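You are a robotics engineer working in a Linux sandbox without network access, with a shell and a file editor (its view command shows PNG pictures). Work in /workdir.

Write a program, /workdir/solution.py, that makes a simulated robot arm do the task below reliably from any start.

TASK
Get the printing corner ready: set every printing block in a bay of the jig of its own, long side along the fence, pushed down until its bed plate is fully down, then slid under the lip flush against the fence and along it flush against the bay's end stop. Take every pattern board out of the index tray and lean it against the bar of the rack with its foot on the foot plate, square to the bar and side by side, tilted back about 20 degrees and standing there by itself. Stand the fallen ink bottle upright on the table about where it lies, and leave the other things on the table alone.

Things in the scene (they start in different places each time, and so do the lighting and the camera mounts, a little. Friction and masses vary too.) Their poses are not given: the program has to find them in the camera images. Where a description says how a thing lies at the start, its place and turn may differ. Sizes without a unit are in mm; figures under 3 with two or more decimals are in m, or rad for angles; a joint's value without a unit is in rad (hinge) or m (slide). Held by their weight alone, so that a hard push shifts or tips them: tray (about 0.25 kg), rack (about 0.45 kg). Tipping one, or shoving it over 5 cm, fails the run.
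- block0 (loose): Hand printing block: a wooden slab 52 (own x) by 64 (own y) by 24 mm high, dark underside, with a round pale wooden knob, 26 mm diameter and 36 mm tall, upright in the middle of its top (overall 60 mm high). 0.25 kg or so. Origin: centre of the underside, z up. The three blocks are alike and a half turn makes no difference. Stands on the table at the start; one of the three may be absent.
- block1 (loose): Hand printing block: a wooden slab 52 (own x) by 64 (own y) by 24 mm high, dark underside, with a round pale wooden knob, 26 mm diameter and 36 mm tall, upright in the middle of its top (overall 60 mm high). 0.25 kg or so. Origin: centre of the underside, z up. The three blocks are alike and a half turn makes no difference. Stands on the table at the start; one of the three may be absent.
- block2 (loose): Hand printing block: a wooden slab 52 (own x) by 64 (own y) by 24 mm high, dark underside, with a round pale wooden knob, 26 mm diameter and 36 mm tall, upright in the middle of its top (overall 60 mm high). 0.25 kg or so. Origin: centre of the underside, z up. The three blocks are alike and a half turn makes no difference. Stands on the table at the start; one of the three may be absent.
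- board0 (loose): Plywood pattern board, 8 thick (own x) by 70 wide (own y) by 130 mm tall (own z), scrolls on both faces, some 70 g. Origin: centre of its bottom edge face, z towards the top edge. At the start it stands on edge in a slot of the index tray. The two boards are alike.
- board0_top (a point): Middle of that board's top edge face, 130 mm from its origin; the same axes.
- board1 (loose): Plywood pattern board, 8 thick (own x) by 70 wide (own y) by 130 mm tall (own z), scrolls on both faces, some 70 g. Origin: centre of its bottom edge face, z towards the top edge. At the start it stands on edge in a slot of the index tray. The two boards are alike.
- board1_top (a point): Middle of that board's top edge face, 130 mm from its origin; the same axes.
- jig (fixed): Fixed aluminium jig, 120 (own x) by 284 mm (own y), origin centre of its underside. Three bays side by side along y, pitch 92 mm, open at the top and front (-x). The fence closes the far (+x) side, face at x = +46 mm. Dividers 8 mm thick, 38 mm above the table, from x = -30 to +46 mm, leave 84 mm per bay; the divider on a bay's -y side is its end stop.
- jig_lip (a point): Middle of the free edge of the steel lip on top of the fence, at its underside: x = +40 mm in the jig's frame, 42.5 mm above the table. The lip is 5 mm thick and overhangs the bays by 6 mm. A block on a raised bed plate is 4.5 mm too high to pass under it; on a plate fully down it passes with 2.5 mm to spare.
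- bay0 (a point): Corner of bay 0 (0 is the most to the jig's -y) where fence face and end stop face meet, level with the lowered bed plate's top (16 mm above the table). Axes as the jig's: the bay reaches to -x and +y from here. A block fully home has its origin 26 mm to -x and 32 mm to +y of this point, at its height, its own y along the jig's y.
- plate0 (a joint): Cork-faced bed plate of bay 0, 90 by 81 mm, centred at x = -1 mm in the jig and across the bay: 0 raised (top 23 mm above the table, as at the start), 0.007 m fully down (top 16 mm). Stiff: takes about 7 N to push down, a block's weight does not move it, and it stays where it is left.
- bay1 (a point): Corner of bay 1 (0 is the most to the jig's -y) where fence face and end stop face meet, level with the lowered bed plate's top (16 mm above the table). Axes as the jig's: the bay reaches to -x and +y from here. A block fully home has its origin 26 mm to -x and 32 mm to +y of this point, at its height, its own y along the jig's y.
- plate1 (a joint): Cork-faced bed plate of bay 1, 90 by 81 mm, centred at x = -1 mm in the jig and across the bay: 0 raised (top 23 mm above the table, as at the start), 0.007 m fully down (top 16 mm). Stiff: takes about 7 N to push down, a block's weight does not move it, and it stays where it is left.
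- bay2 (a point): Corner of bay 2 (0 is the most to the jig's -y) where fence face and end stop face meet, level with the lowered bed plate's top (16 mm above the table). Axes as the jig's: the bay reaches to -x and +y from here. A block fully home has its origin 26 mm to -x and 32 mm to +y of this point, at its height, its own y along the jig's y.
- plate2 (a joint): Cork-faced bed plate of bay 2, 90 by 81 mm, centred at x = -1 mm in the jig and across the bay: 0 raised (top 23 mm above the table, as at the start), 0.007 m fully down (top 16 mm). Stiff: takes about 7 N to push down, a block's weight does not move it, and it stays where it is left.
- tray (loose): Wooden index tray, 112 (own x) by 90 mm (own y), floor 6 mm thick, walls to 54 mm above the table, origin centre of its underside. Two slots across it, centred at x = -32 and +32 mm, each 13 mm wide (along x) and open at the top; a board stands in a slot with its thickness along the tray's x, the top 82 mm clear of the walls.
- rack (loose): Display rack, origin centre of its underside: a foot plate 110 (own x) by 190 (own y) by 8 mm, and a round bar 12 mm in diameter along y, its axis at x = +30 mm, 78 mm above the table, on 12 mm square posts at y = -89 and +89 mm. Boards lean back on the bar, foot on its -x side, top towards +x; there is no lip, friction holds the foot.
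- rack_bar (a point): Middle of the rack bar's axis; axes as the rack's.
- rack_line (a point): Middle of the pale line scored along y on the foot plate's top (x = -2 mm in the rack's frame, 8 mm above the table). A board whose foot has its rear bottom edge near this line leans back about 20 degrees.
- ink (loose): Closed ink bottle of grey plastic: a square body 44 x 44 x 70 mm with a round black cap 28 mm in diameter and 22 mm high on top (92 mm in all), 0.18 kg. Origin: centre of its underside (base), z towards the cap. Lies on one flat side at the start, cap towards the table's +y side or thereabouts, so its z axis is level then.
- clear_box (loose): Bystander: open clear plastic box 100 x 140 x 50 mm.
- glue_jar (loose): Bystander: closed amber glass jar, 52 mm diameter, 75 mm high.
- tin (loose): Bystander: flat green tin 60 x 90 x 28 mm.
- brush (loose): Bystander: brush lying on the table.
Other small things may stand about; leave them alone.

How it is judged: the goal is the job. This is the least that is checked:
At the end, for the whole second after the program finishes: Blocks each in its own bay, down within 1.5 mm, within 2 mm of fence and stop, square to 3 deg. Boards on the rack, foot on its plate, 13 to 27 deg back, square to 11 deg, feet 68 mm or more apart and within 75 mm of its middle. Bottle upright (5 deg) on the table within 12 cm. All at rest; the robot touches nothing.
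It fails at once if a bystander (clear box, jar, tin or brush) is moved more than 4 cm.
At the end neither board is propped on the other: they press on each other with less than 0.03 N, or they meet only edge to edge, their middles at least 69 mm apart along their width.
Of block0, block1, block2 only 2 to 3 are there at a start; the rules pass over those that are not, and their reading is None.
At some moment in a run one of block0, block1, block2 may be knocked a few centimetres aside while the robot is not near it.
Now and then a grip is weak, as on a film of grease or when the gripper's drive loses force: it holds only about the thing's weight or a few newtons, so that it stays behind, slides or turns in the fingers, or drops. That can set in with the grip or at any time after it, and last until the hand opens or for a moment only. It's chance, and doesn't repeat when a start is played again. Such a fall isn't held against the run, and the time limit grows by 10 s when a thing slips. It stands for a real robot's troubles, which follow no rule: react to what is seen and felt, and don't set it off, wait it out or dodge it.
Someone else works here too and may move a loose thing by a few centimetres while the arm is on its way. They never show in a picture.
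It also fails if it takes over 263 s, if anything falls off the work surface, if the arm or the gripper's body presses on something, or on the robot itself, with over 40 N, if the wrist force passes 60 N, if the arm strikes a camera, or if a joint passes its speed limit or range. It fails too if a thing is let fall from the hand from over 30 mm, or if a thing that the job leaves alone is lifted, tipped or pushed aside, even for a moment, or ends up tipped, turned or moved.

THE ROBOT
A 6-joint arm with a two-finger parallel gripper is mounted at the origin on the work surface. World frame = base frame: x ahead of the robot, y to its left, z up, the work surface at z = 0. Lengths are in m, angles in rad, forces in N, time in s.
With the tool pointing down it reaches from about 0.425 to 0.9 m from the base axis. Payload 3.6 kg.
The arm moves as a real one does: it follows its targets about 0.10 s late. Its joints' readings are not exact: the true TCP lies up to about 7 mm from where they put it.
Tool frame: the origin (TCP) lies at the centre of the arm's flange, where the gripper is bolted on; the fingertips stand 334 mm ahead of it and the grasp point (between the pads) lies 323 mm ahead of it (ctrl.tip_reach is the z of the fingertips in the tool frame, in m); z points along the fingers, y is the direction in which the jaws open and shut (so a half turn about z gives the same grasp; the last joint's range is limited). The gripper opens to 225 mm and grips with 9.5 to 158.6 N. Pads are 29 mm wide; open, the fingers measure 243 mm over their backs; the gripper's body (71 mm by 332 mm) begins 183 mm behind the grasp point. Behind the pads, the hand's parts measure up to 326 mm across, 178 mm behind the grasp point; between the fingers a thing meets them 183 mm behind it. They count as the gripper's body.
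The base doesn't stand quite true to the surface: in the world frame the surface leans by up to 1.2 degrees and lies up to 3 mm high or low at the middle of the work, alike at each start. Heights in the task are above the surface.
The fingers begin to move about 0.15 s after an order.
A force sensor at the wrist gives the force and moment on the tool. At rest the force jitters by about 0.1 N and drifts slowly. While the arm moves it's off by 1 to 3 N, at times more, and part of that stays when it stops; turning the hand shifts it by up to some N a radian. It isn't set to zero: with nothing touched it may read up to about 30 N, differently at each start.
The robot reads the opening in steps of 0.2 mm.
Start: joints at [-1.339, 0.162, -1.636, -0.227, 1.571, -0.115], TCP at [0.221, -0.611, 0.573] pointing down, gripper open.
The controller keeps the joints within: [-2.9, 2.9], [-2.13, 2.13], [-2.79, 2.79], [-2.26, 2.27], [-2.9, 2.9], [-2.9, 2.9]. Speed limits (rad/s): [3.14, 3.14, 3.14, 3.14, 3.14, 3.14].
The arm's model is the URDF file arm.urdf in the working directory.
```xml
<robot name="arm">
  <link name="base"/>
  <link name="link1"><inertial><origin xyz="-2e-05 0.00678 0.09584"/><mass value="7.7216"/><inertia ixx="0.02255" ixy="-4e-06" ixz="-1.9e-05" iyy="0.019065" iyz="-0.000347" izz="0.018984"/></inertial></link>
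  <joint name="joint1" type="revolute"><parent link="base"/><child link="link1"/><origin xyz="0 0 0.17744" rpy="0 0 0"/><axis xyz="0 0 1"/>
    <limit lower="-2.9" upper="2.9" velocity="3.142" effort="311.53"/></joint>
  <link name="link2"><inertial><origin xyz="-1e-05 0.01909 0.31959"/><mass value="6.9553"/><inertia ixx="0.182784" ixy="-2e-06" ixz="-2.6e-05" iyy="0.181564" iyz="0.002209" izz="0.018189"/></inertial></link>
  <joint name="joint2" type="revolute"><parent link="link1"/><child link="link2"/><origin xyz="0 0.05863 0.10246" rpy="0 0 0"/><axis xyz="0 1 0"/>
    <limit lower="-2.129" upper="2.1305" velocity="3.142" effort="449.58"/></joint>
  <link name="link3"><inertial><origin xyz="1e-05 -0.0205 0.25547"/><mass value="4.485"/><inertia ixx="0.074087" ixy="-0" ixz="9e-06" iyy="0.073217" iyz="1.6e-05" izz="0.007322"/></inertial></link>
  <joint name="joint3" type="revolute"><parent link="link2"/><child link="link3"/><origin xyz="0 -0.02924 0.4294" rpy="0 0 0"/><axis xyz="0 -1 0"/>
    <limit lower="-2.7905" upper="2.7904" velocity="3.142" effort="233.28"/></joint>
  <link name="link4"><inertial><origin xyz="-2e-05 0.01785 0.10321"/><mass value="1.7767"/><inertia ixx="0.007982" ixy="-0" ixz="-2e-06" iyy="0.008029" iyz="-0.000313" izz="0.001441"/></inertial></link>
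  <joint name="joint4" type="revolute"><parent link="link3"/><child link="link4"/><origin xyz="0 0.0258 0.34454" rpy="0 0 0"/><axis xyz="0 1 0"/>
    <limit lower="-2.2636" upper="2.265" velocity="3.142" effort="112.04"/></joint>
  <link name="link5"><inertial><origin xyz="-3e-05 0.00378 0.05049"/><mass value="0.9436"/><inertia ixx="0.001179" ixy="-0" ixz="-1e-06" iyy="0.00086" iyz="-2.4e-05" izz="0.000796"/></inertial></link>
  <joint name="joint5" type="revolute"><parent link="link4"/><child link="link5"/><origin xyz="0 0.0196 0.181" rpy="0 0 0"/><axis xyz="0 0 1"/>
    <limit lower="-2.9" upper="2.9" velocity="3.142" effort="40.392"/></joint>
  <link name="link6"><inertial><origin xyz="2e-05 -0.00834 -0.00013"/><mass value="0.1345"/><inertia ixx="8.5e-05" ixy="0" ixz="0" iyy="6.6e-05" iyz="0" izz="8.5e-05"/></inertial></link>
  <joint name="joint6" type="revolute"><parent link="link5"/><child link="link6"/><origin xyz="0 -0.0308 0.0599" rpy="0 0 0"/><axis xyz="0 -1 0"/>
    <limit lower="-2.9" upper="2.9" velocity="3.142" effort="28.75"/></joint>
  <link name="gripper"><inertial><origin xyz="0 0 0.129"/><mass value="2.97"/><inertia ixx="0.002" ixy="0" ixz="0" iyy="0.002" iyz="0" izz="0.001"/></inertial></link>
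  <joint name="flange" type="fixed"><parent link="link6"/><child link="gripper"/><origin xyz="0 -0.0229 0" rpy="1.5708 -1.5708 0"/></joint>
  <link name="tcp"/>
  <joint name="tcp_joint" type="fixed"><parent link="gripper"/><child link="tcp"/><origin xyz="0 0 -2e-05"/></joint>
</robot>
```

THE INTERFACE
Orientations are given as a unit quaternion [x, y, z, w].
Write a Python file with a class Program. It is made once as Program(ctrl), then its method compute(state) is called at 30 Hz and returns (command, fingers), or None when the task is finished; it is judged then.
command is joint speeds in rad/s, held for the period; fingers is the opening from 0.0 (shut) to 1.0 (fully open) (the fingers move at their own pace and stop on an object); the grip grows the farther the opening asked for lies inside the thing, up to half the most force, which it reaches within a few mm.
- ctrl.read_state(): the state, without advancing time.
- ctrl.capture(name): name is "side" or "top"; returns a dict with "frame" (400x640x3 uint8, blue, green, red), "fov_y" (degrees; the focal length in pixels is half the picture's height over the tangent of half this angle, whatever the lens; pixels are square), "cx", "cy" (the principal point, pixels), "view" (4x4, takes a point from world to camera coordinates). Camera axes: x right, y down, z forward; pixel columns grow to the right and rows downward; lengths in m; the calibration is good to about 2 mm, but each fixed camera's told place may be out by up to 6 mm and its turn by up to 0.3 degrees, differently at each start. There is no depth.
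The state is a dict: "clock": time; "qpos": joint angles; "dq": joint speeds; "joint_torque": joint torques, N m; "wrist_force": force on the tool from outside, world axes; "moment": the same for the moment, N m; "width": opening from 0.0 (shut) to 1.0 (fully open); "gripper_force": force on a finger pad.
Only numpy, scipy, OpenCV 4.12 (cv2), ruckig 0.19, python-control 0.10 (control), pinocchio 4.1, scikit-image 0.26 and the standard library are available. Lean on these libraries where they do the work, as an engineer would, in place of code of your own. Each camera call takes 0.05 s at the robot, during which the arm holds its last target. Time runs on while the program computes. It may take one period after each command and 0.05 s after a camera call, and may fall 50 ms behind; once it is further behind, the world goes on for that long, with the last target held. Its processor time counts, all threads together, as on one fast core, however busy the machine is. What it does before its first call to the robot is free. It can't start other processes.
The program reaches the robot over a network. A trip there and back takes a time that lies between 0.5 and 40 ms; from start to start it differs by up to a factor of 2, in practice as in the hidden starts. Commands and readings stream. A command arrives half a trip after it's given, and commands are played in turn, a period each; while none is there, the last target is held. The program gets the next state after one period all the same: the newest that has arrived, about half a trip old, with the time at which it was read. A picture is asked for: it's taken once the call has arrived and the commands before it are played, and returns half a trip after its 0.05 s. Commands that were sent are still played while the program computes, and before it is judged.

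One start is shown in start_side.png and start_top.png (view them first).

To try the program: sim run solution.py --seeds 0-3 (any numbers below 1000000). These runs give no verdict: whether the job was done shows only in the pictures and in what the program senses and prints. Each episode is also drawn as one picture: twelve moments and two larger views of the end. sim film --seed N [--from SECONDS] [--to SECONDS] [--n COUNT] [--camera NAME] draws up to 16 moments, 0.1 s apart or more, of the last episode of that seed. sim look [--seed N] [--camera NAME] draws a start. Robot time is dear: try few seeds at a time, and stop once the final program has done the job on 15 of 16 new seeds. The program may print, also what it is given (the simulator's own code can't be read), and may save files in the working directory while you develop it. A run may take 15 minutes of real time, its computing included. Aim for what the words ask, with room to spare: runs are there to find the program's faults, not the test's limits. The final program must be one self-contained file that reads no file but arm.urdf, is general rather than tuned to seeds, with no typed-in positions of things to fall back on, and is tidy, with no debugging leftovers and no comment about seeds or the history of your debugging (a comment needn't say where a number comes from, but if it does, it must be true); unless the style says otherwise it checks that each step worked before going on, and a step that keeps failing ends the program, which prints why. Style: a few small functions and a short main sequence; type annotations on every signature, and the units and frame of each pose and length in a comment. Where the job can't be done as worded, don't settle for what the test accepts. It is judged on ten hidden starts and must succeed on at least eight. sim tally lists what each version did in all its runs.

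View /workdir/start_side.png

View /workdir/start_top.png

```bash
cd /workdir; ls -la; cat arm.urdf | head -50; sim --help; sim run --help; sim look --help; sim film --help; nproc; python --version
```

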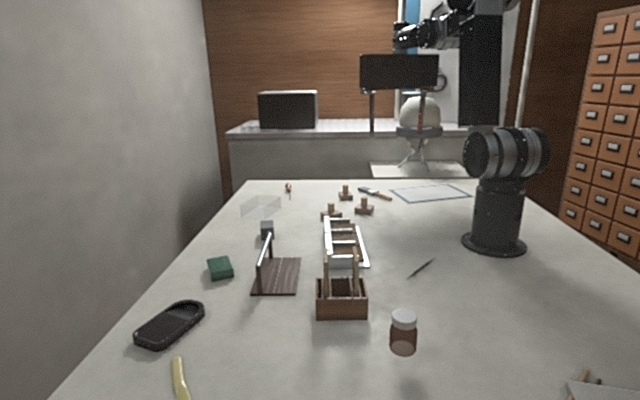

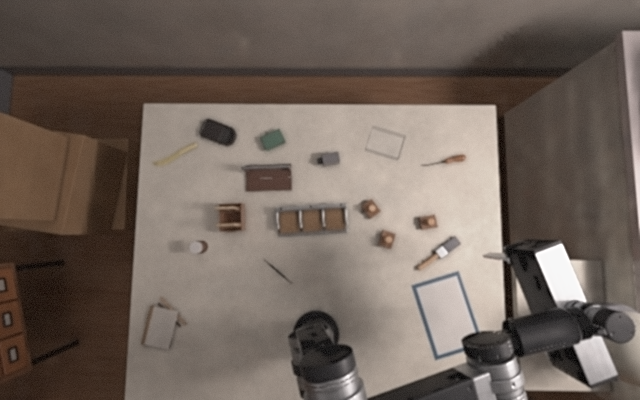

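```text
total 696
drwxr-xr-x  3 agent agent   4096 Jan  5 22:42 .
drwxr-xr-x 23 root  root    4096 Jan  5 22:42 ..
-rw-r--r--  1 agent agent   3060 Jan  1  1970 arm.urdf
drwxr-xr-x  2 agent agent   4096 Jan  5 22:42 pics
-rw-r--r--  1 agent agent 358664 Jan  1  1970 start_side.png
-rw-r--r--  1 agent agent 333355 Jan  1  1970 start_top.png
<robot name="arm">
  <link name="base"/>
  <link name="link1"><inertial><origin xyz="-2e-05 0.00678 0.09584"/><mass value="7.7216"/><inertia ixx="0.02255" ixy="-4e-06" ixz="-1.9e-05" iyy="0.019065" iyz="-0.000347" izz="0.018984"/></inertial></link>
  <joint name="joint1" type="revolute"><parent link="base"/><child link="link1"/><origin xyz="0 0 0.17744" rpy="0 0 0"/><axis xyz="0 0 1"/>
    <limit lower="-2.9" upper="2.9" velocity="3.142" effort="311.53"/></joint>
  <link name="link2"><inertial><origin xyz="-1e-05 0.01909 0.31959"/><mass value="6.9553"/><inertia ixx="0.182784" ixy="-2e-06" ixz="-2.6e-05" iyy="0.181564" iyz="0.002209" izz="0.018189"/></inertial></link>
  <joint name="joint2" type="revolute"><parent link="link1"/><child link="link2"/><origin xyz="0 0.05863 0.10246" rpy="0 0 0"/><axis xyz="0 1 0"/>
    <limit lower="-2.129" upper="2.1305" velocity="3.142" effort="449.58"/></joint>
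  <link name="link3"><inertial><origin xyz="1e-05 -0.0205 0.25547"/><mass value="4.485"/><inertia ixx="0.074087" ixy="-0" ixz="9e-06" iyy="0.073217" iyz="1.6e-05" izz="0.007322"/></inertial></link>
  <joint name="joint3" type="revolute"><parent link="link2"/><child link="link3"/><origin xyz="0 -0.02924 0.4294" rpy="0 0 0"/><axis xyz="0 -1 0"/>
    <limit lower="-2.7905" upper="2.7904" velocity="3.142" effort="233.28"/></joint>
  <link name="link4"><inertial><origin xyz="-2e-05 0.01785 0.10321"/><mass value="1.7767"/><inertia ixx="0.007982" ixy="-0" ixz="-2e-06" iyy="0.008029" iyz="-0.000313" izz="0.001441"/></inertial></link>
  <joint name="joint4" type="revolute"><parent link="link3"/><child link="link4"/><origin xyz="0 0.0258 0.34454" rpy="0 0 0"/><axis xyz="0 1 0"/>
    <limit lower="-2.2636" upper="2.265" velocity="3.142" effort="112.04"/></joint>
  <link name="link5"><inertial><origin xyz="-3e-05 0.00378 0.05049"/><mass value="0.9436"/><inertia ixx="0.001179" ixy="-0" ixz="-1e-06" iyy="0.00086" iyz="-2.4e-05" izz="0.000796"/></inertial></link>
  <joint name="joint5" type="revolute"><parent link="link4"/><child link="link5"/><origin xyz="0 0.0196 0.181" rpy="0 0 0"/><axis xyz="0 0 1"/>
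    <limit lower="-2.9" upper="2.9" velocity="3.142" effort="40.392"/></joint>
  <link name="link6"><inertial><origin xyz="2e-05 -0.00834 -0.00013"/><mass value="0.1345"/><inertia ixx="8.5e-05" ixy="0" ixz="0" iyy="6.6e-05" iyz="0" izz="8.5e-05"/></inertial></link>
  <joint name="joint6" type="revolute"><parent link="link5"/><child link="link6"/><origin xyz="0 -0.0308 0.0599" rpy="0 0 0"/><axis xyz="0 -1 0"/>
    <limit lower="-2.9" upper="2.9" velocity="3.142" effort="28.75"/></joint>
  <link name="gripper"><inertial><origin xyz="0 0 0.129"/><mass value="2.97"/><inertia ixx="0.002" ixy="0" ixz="0" iyy="0.002" iyz="0" izz="0.001"/></inertial></link>
  <joint name="flange" type="fixed"><parent link="link6"/><child link="gripper"/><origin xyz="0 -0.0229 0" rpy="1.5708 -1.5708 0"/></joint>
  <link name="tcp"/>
  <joint name="tcp_joint" type="fixed"><parent link="gripper"/><child link="tcp"/><origin xyz="0 0 -2e-05"/></joint>
</robot>usage: sim [-h] {run,look,film,tally} ...

positional arguments:
  {run,look,film,tally}

options:
  -h, --help            show this help message and exit
usage: sim run [-h] [--seeds SEEDS] [--film] program

positional arguments:
  program

options:
  -h, --help     show this help message and exit
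  --seeds SEEDS
  --film
usage: sim look [-h] [--seed SEED] [--camera CAMERA]

options:
  -h, --help       show this help message and exit
  --seed SEED
  --camera CAMERA
usage: sim film [-h] [--seed SEED] [--from START] [--to STOP] [--n N]
                [--camera CAMERA]

options:
  -h, --help       show this help message and exit
  --seed SEED
  --from START
  --to STOP
  --n N
  --camera CAMERA
4
Python 3.13.15
```

```bash
cd /workdir; mkdir -p data; cat > grab.py <<'E'
import numpy as np, pickle, time, os
class Program:
    def __init__(s, ctrl):
        s.c=ctrl
    def compute(s, st):
        d={'state':st,'tip':s.c.tip_reach}
        d['top']=[s.c.capture('top') for _ in range(6)]
        d['side']=[s.c.capture('side') for _ in range(6)]
        print(st, [a for a in dir(s.c) if not a.startswith('_')])
        for k in ('top','side'):
            print({a:b for a,b in d[k][0].items() if a!='frame'})
        fn='data/g_%d.pkl'%time.time_ns()
        pickle.dump(d,open(fn,'wb')); print(fn)
        return None
E
time sim run grab.py --seeds 0-1; ls data pics; sim tally
```

```text
seed 0: ran (2.01 s)
  peaks (forces smoothed over 0.04 s; joint_speed as a share of its limit): {'wrist_N': 0.29, 'joint_speed': 0.0}
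  printed:
    {'clock': 0.0, 'qpos': array([-1.33932065,  0.1618286 , -1.63624662, -0.22641502,  1.57080438,
           -0.1153675 ]), 'dq': array([ 0.00036814, -0.00016413, -0.00074934, -0.0002194 , -0.00077714,
           -0.00016157]), 'joint_torque': array([-4.78528392e-01, -5.97157184e+01,  4.59785853e+01, -1.10902706e+01,
           -3.97490117e-02,  1.07144848e-02]), 'wrist_force': array([  5.90608169,  11.53204032, -19.3276844 ]), 'moment': array([ 0.38228294, -0.01387034,  0.10940309]), 'gripper_force': 0.0, 'width': 1.0002223605799163} ['PlanningError', 'capture', 'read_state', 'tip_reach']
    {'fov_y': 61.487669571002655, 'cx': 319.66892221927253, 'cy': 198.17709535138857, 'view': array([[-0.00735504, -0.99996941,  0.00266113, -0.01889244],
           [-0.99061825,  0.00692305, -0.13648278,  0.5493819 ],
           [ 0.13646018, -0.00364   , -0.99063887,  1.28653549],
           [ 0.        ,  0.        ,  0.        ,  1.        ]])}
    {'fov_y': 56.158351128181096, 'cx': 320.9472148322266, 'cy': 202.8795931127222, 'view': array([[-0.99496472, -0.09990686,  0.00798963,  0.53735079],
           [-0.03884481,  0.31090854, -0.9496457 ,  0.12173805],
           [ 0.09239207, -0.94517432, -0.31322389,  1.11017263],
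           [ 0.        ,  0.        ,  0.        ,  1.        ]])}
    data/g_1799214380850911913.pkl
seed 1: ran (2.07 s)
  peaks (forces smoothed over 0.04 s; joint_speed as a share of its limit): {'wrist_N': 0.29, 'joint_speed': 0.0}
  printed:
    {'clock': 0.0, 'qpos': array([-1.33928923,  0.16185738, -1.63629043, -0.22644629,  1.57081325,
           -0.11528441]), 'dq': array([-1.58667573e-04,  2.07239688e-04, -6.36977116e-04,  6.59581030e-05,
            6.88813408e-04,  5.03140696e-04]), 'joint_torque': array([-4.72790832e-01, -5.97504134e+01,  4.59916804e+01, -1.10863413e+01,
           -1.05116836e-02,  2.47699372e-02]), 'wrist_force': array([  1.76719357, -10.86509993,  -4.98043152]), 'moment': array([0.03648143, 0.00198225, 0.02068251]), 'gripper_force': 0.0, 'width': 1.0002223605799163} ['PlanningError', 'capture', 'read_state', 'tip_reach']
    {'fov_y': 61.487669571002655, 'cx': 319.66892221927253, 'cy': 198.17709535138857, 'view': array([[-1.99831381e-02, -9.99796115e-01, -2.89883794e-03,
             3.56894704e-03],
           [-9.89288444e-01,  2.01922911e-02, -1.44570560e-01,
             5.45302433e-01],
           [ 1.44599618e-01, -2.11865910e-05, -9.89490248e-01,
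             1.30525154e+00],
           [ 0.00000000e+00,  0.00000000e+00,  0.00000000e+00,
             1.00000000e+00]])}
    {'fov_y': 56.158351128181096, 'cx': 320.9472148322266, 'cy': 202.8795931127222, 'view': array([[-0.99609455, -0.08225464, -0.03209086,  0.53849524],
           [ 0.00375916,  0.32361996, -0.94617968,  0.09697866],
           [ 0.08821291, -0.94260506, -0.32204687,  1.13152234],
           [ 0.        ,  0.        ,  0.        ,  1.        ]])}
    data/g_1799214380930046249.pkl
2 run
data:
g_1799214380850911913.pkl
g_1799214380930046249.pkl

pics:
version 1, grab.py: 2 runs, on seeds 0-1; peak wrist force 0 N, highest fall 0 mm, largest shift of a thing to be left alone 0 mm
The program as it stands hasn't run.

real	0m4.762s
user	0m0.025s
sys	0m0.004s
```

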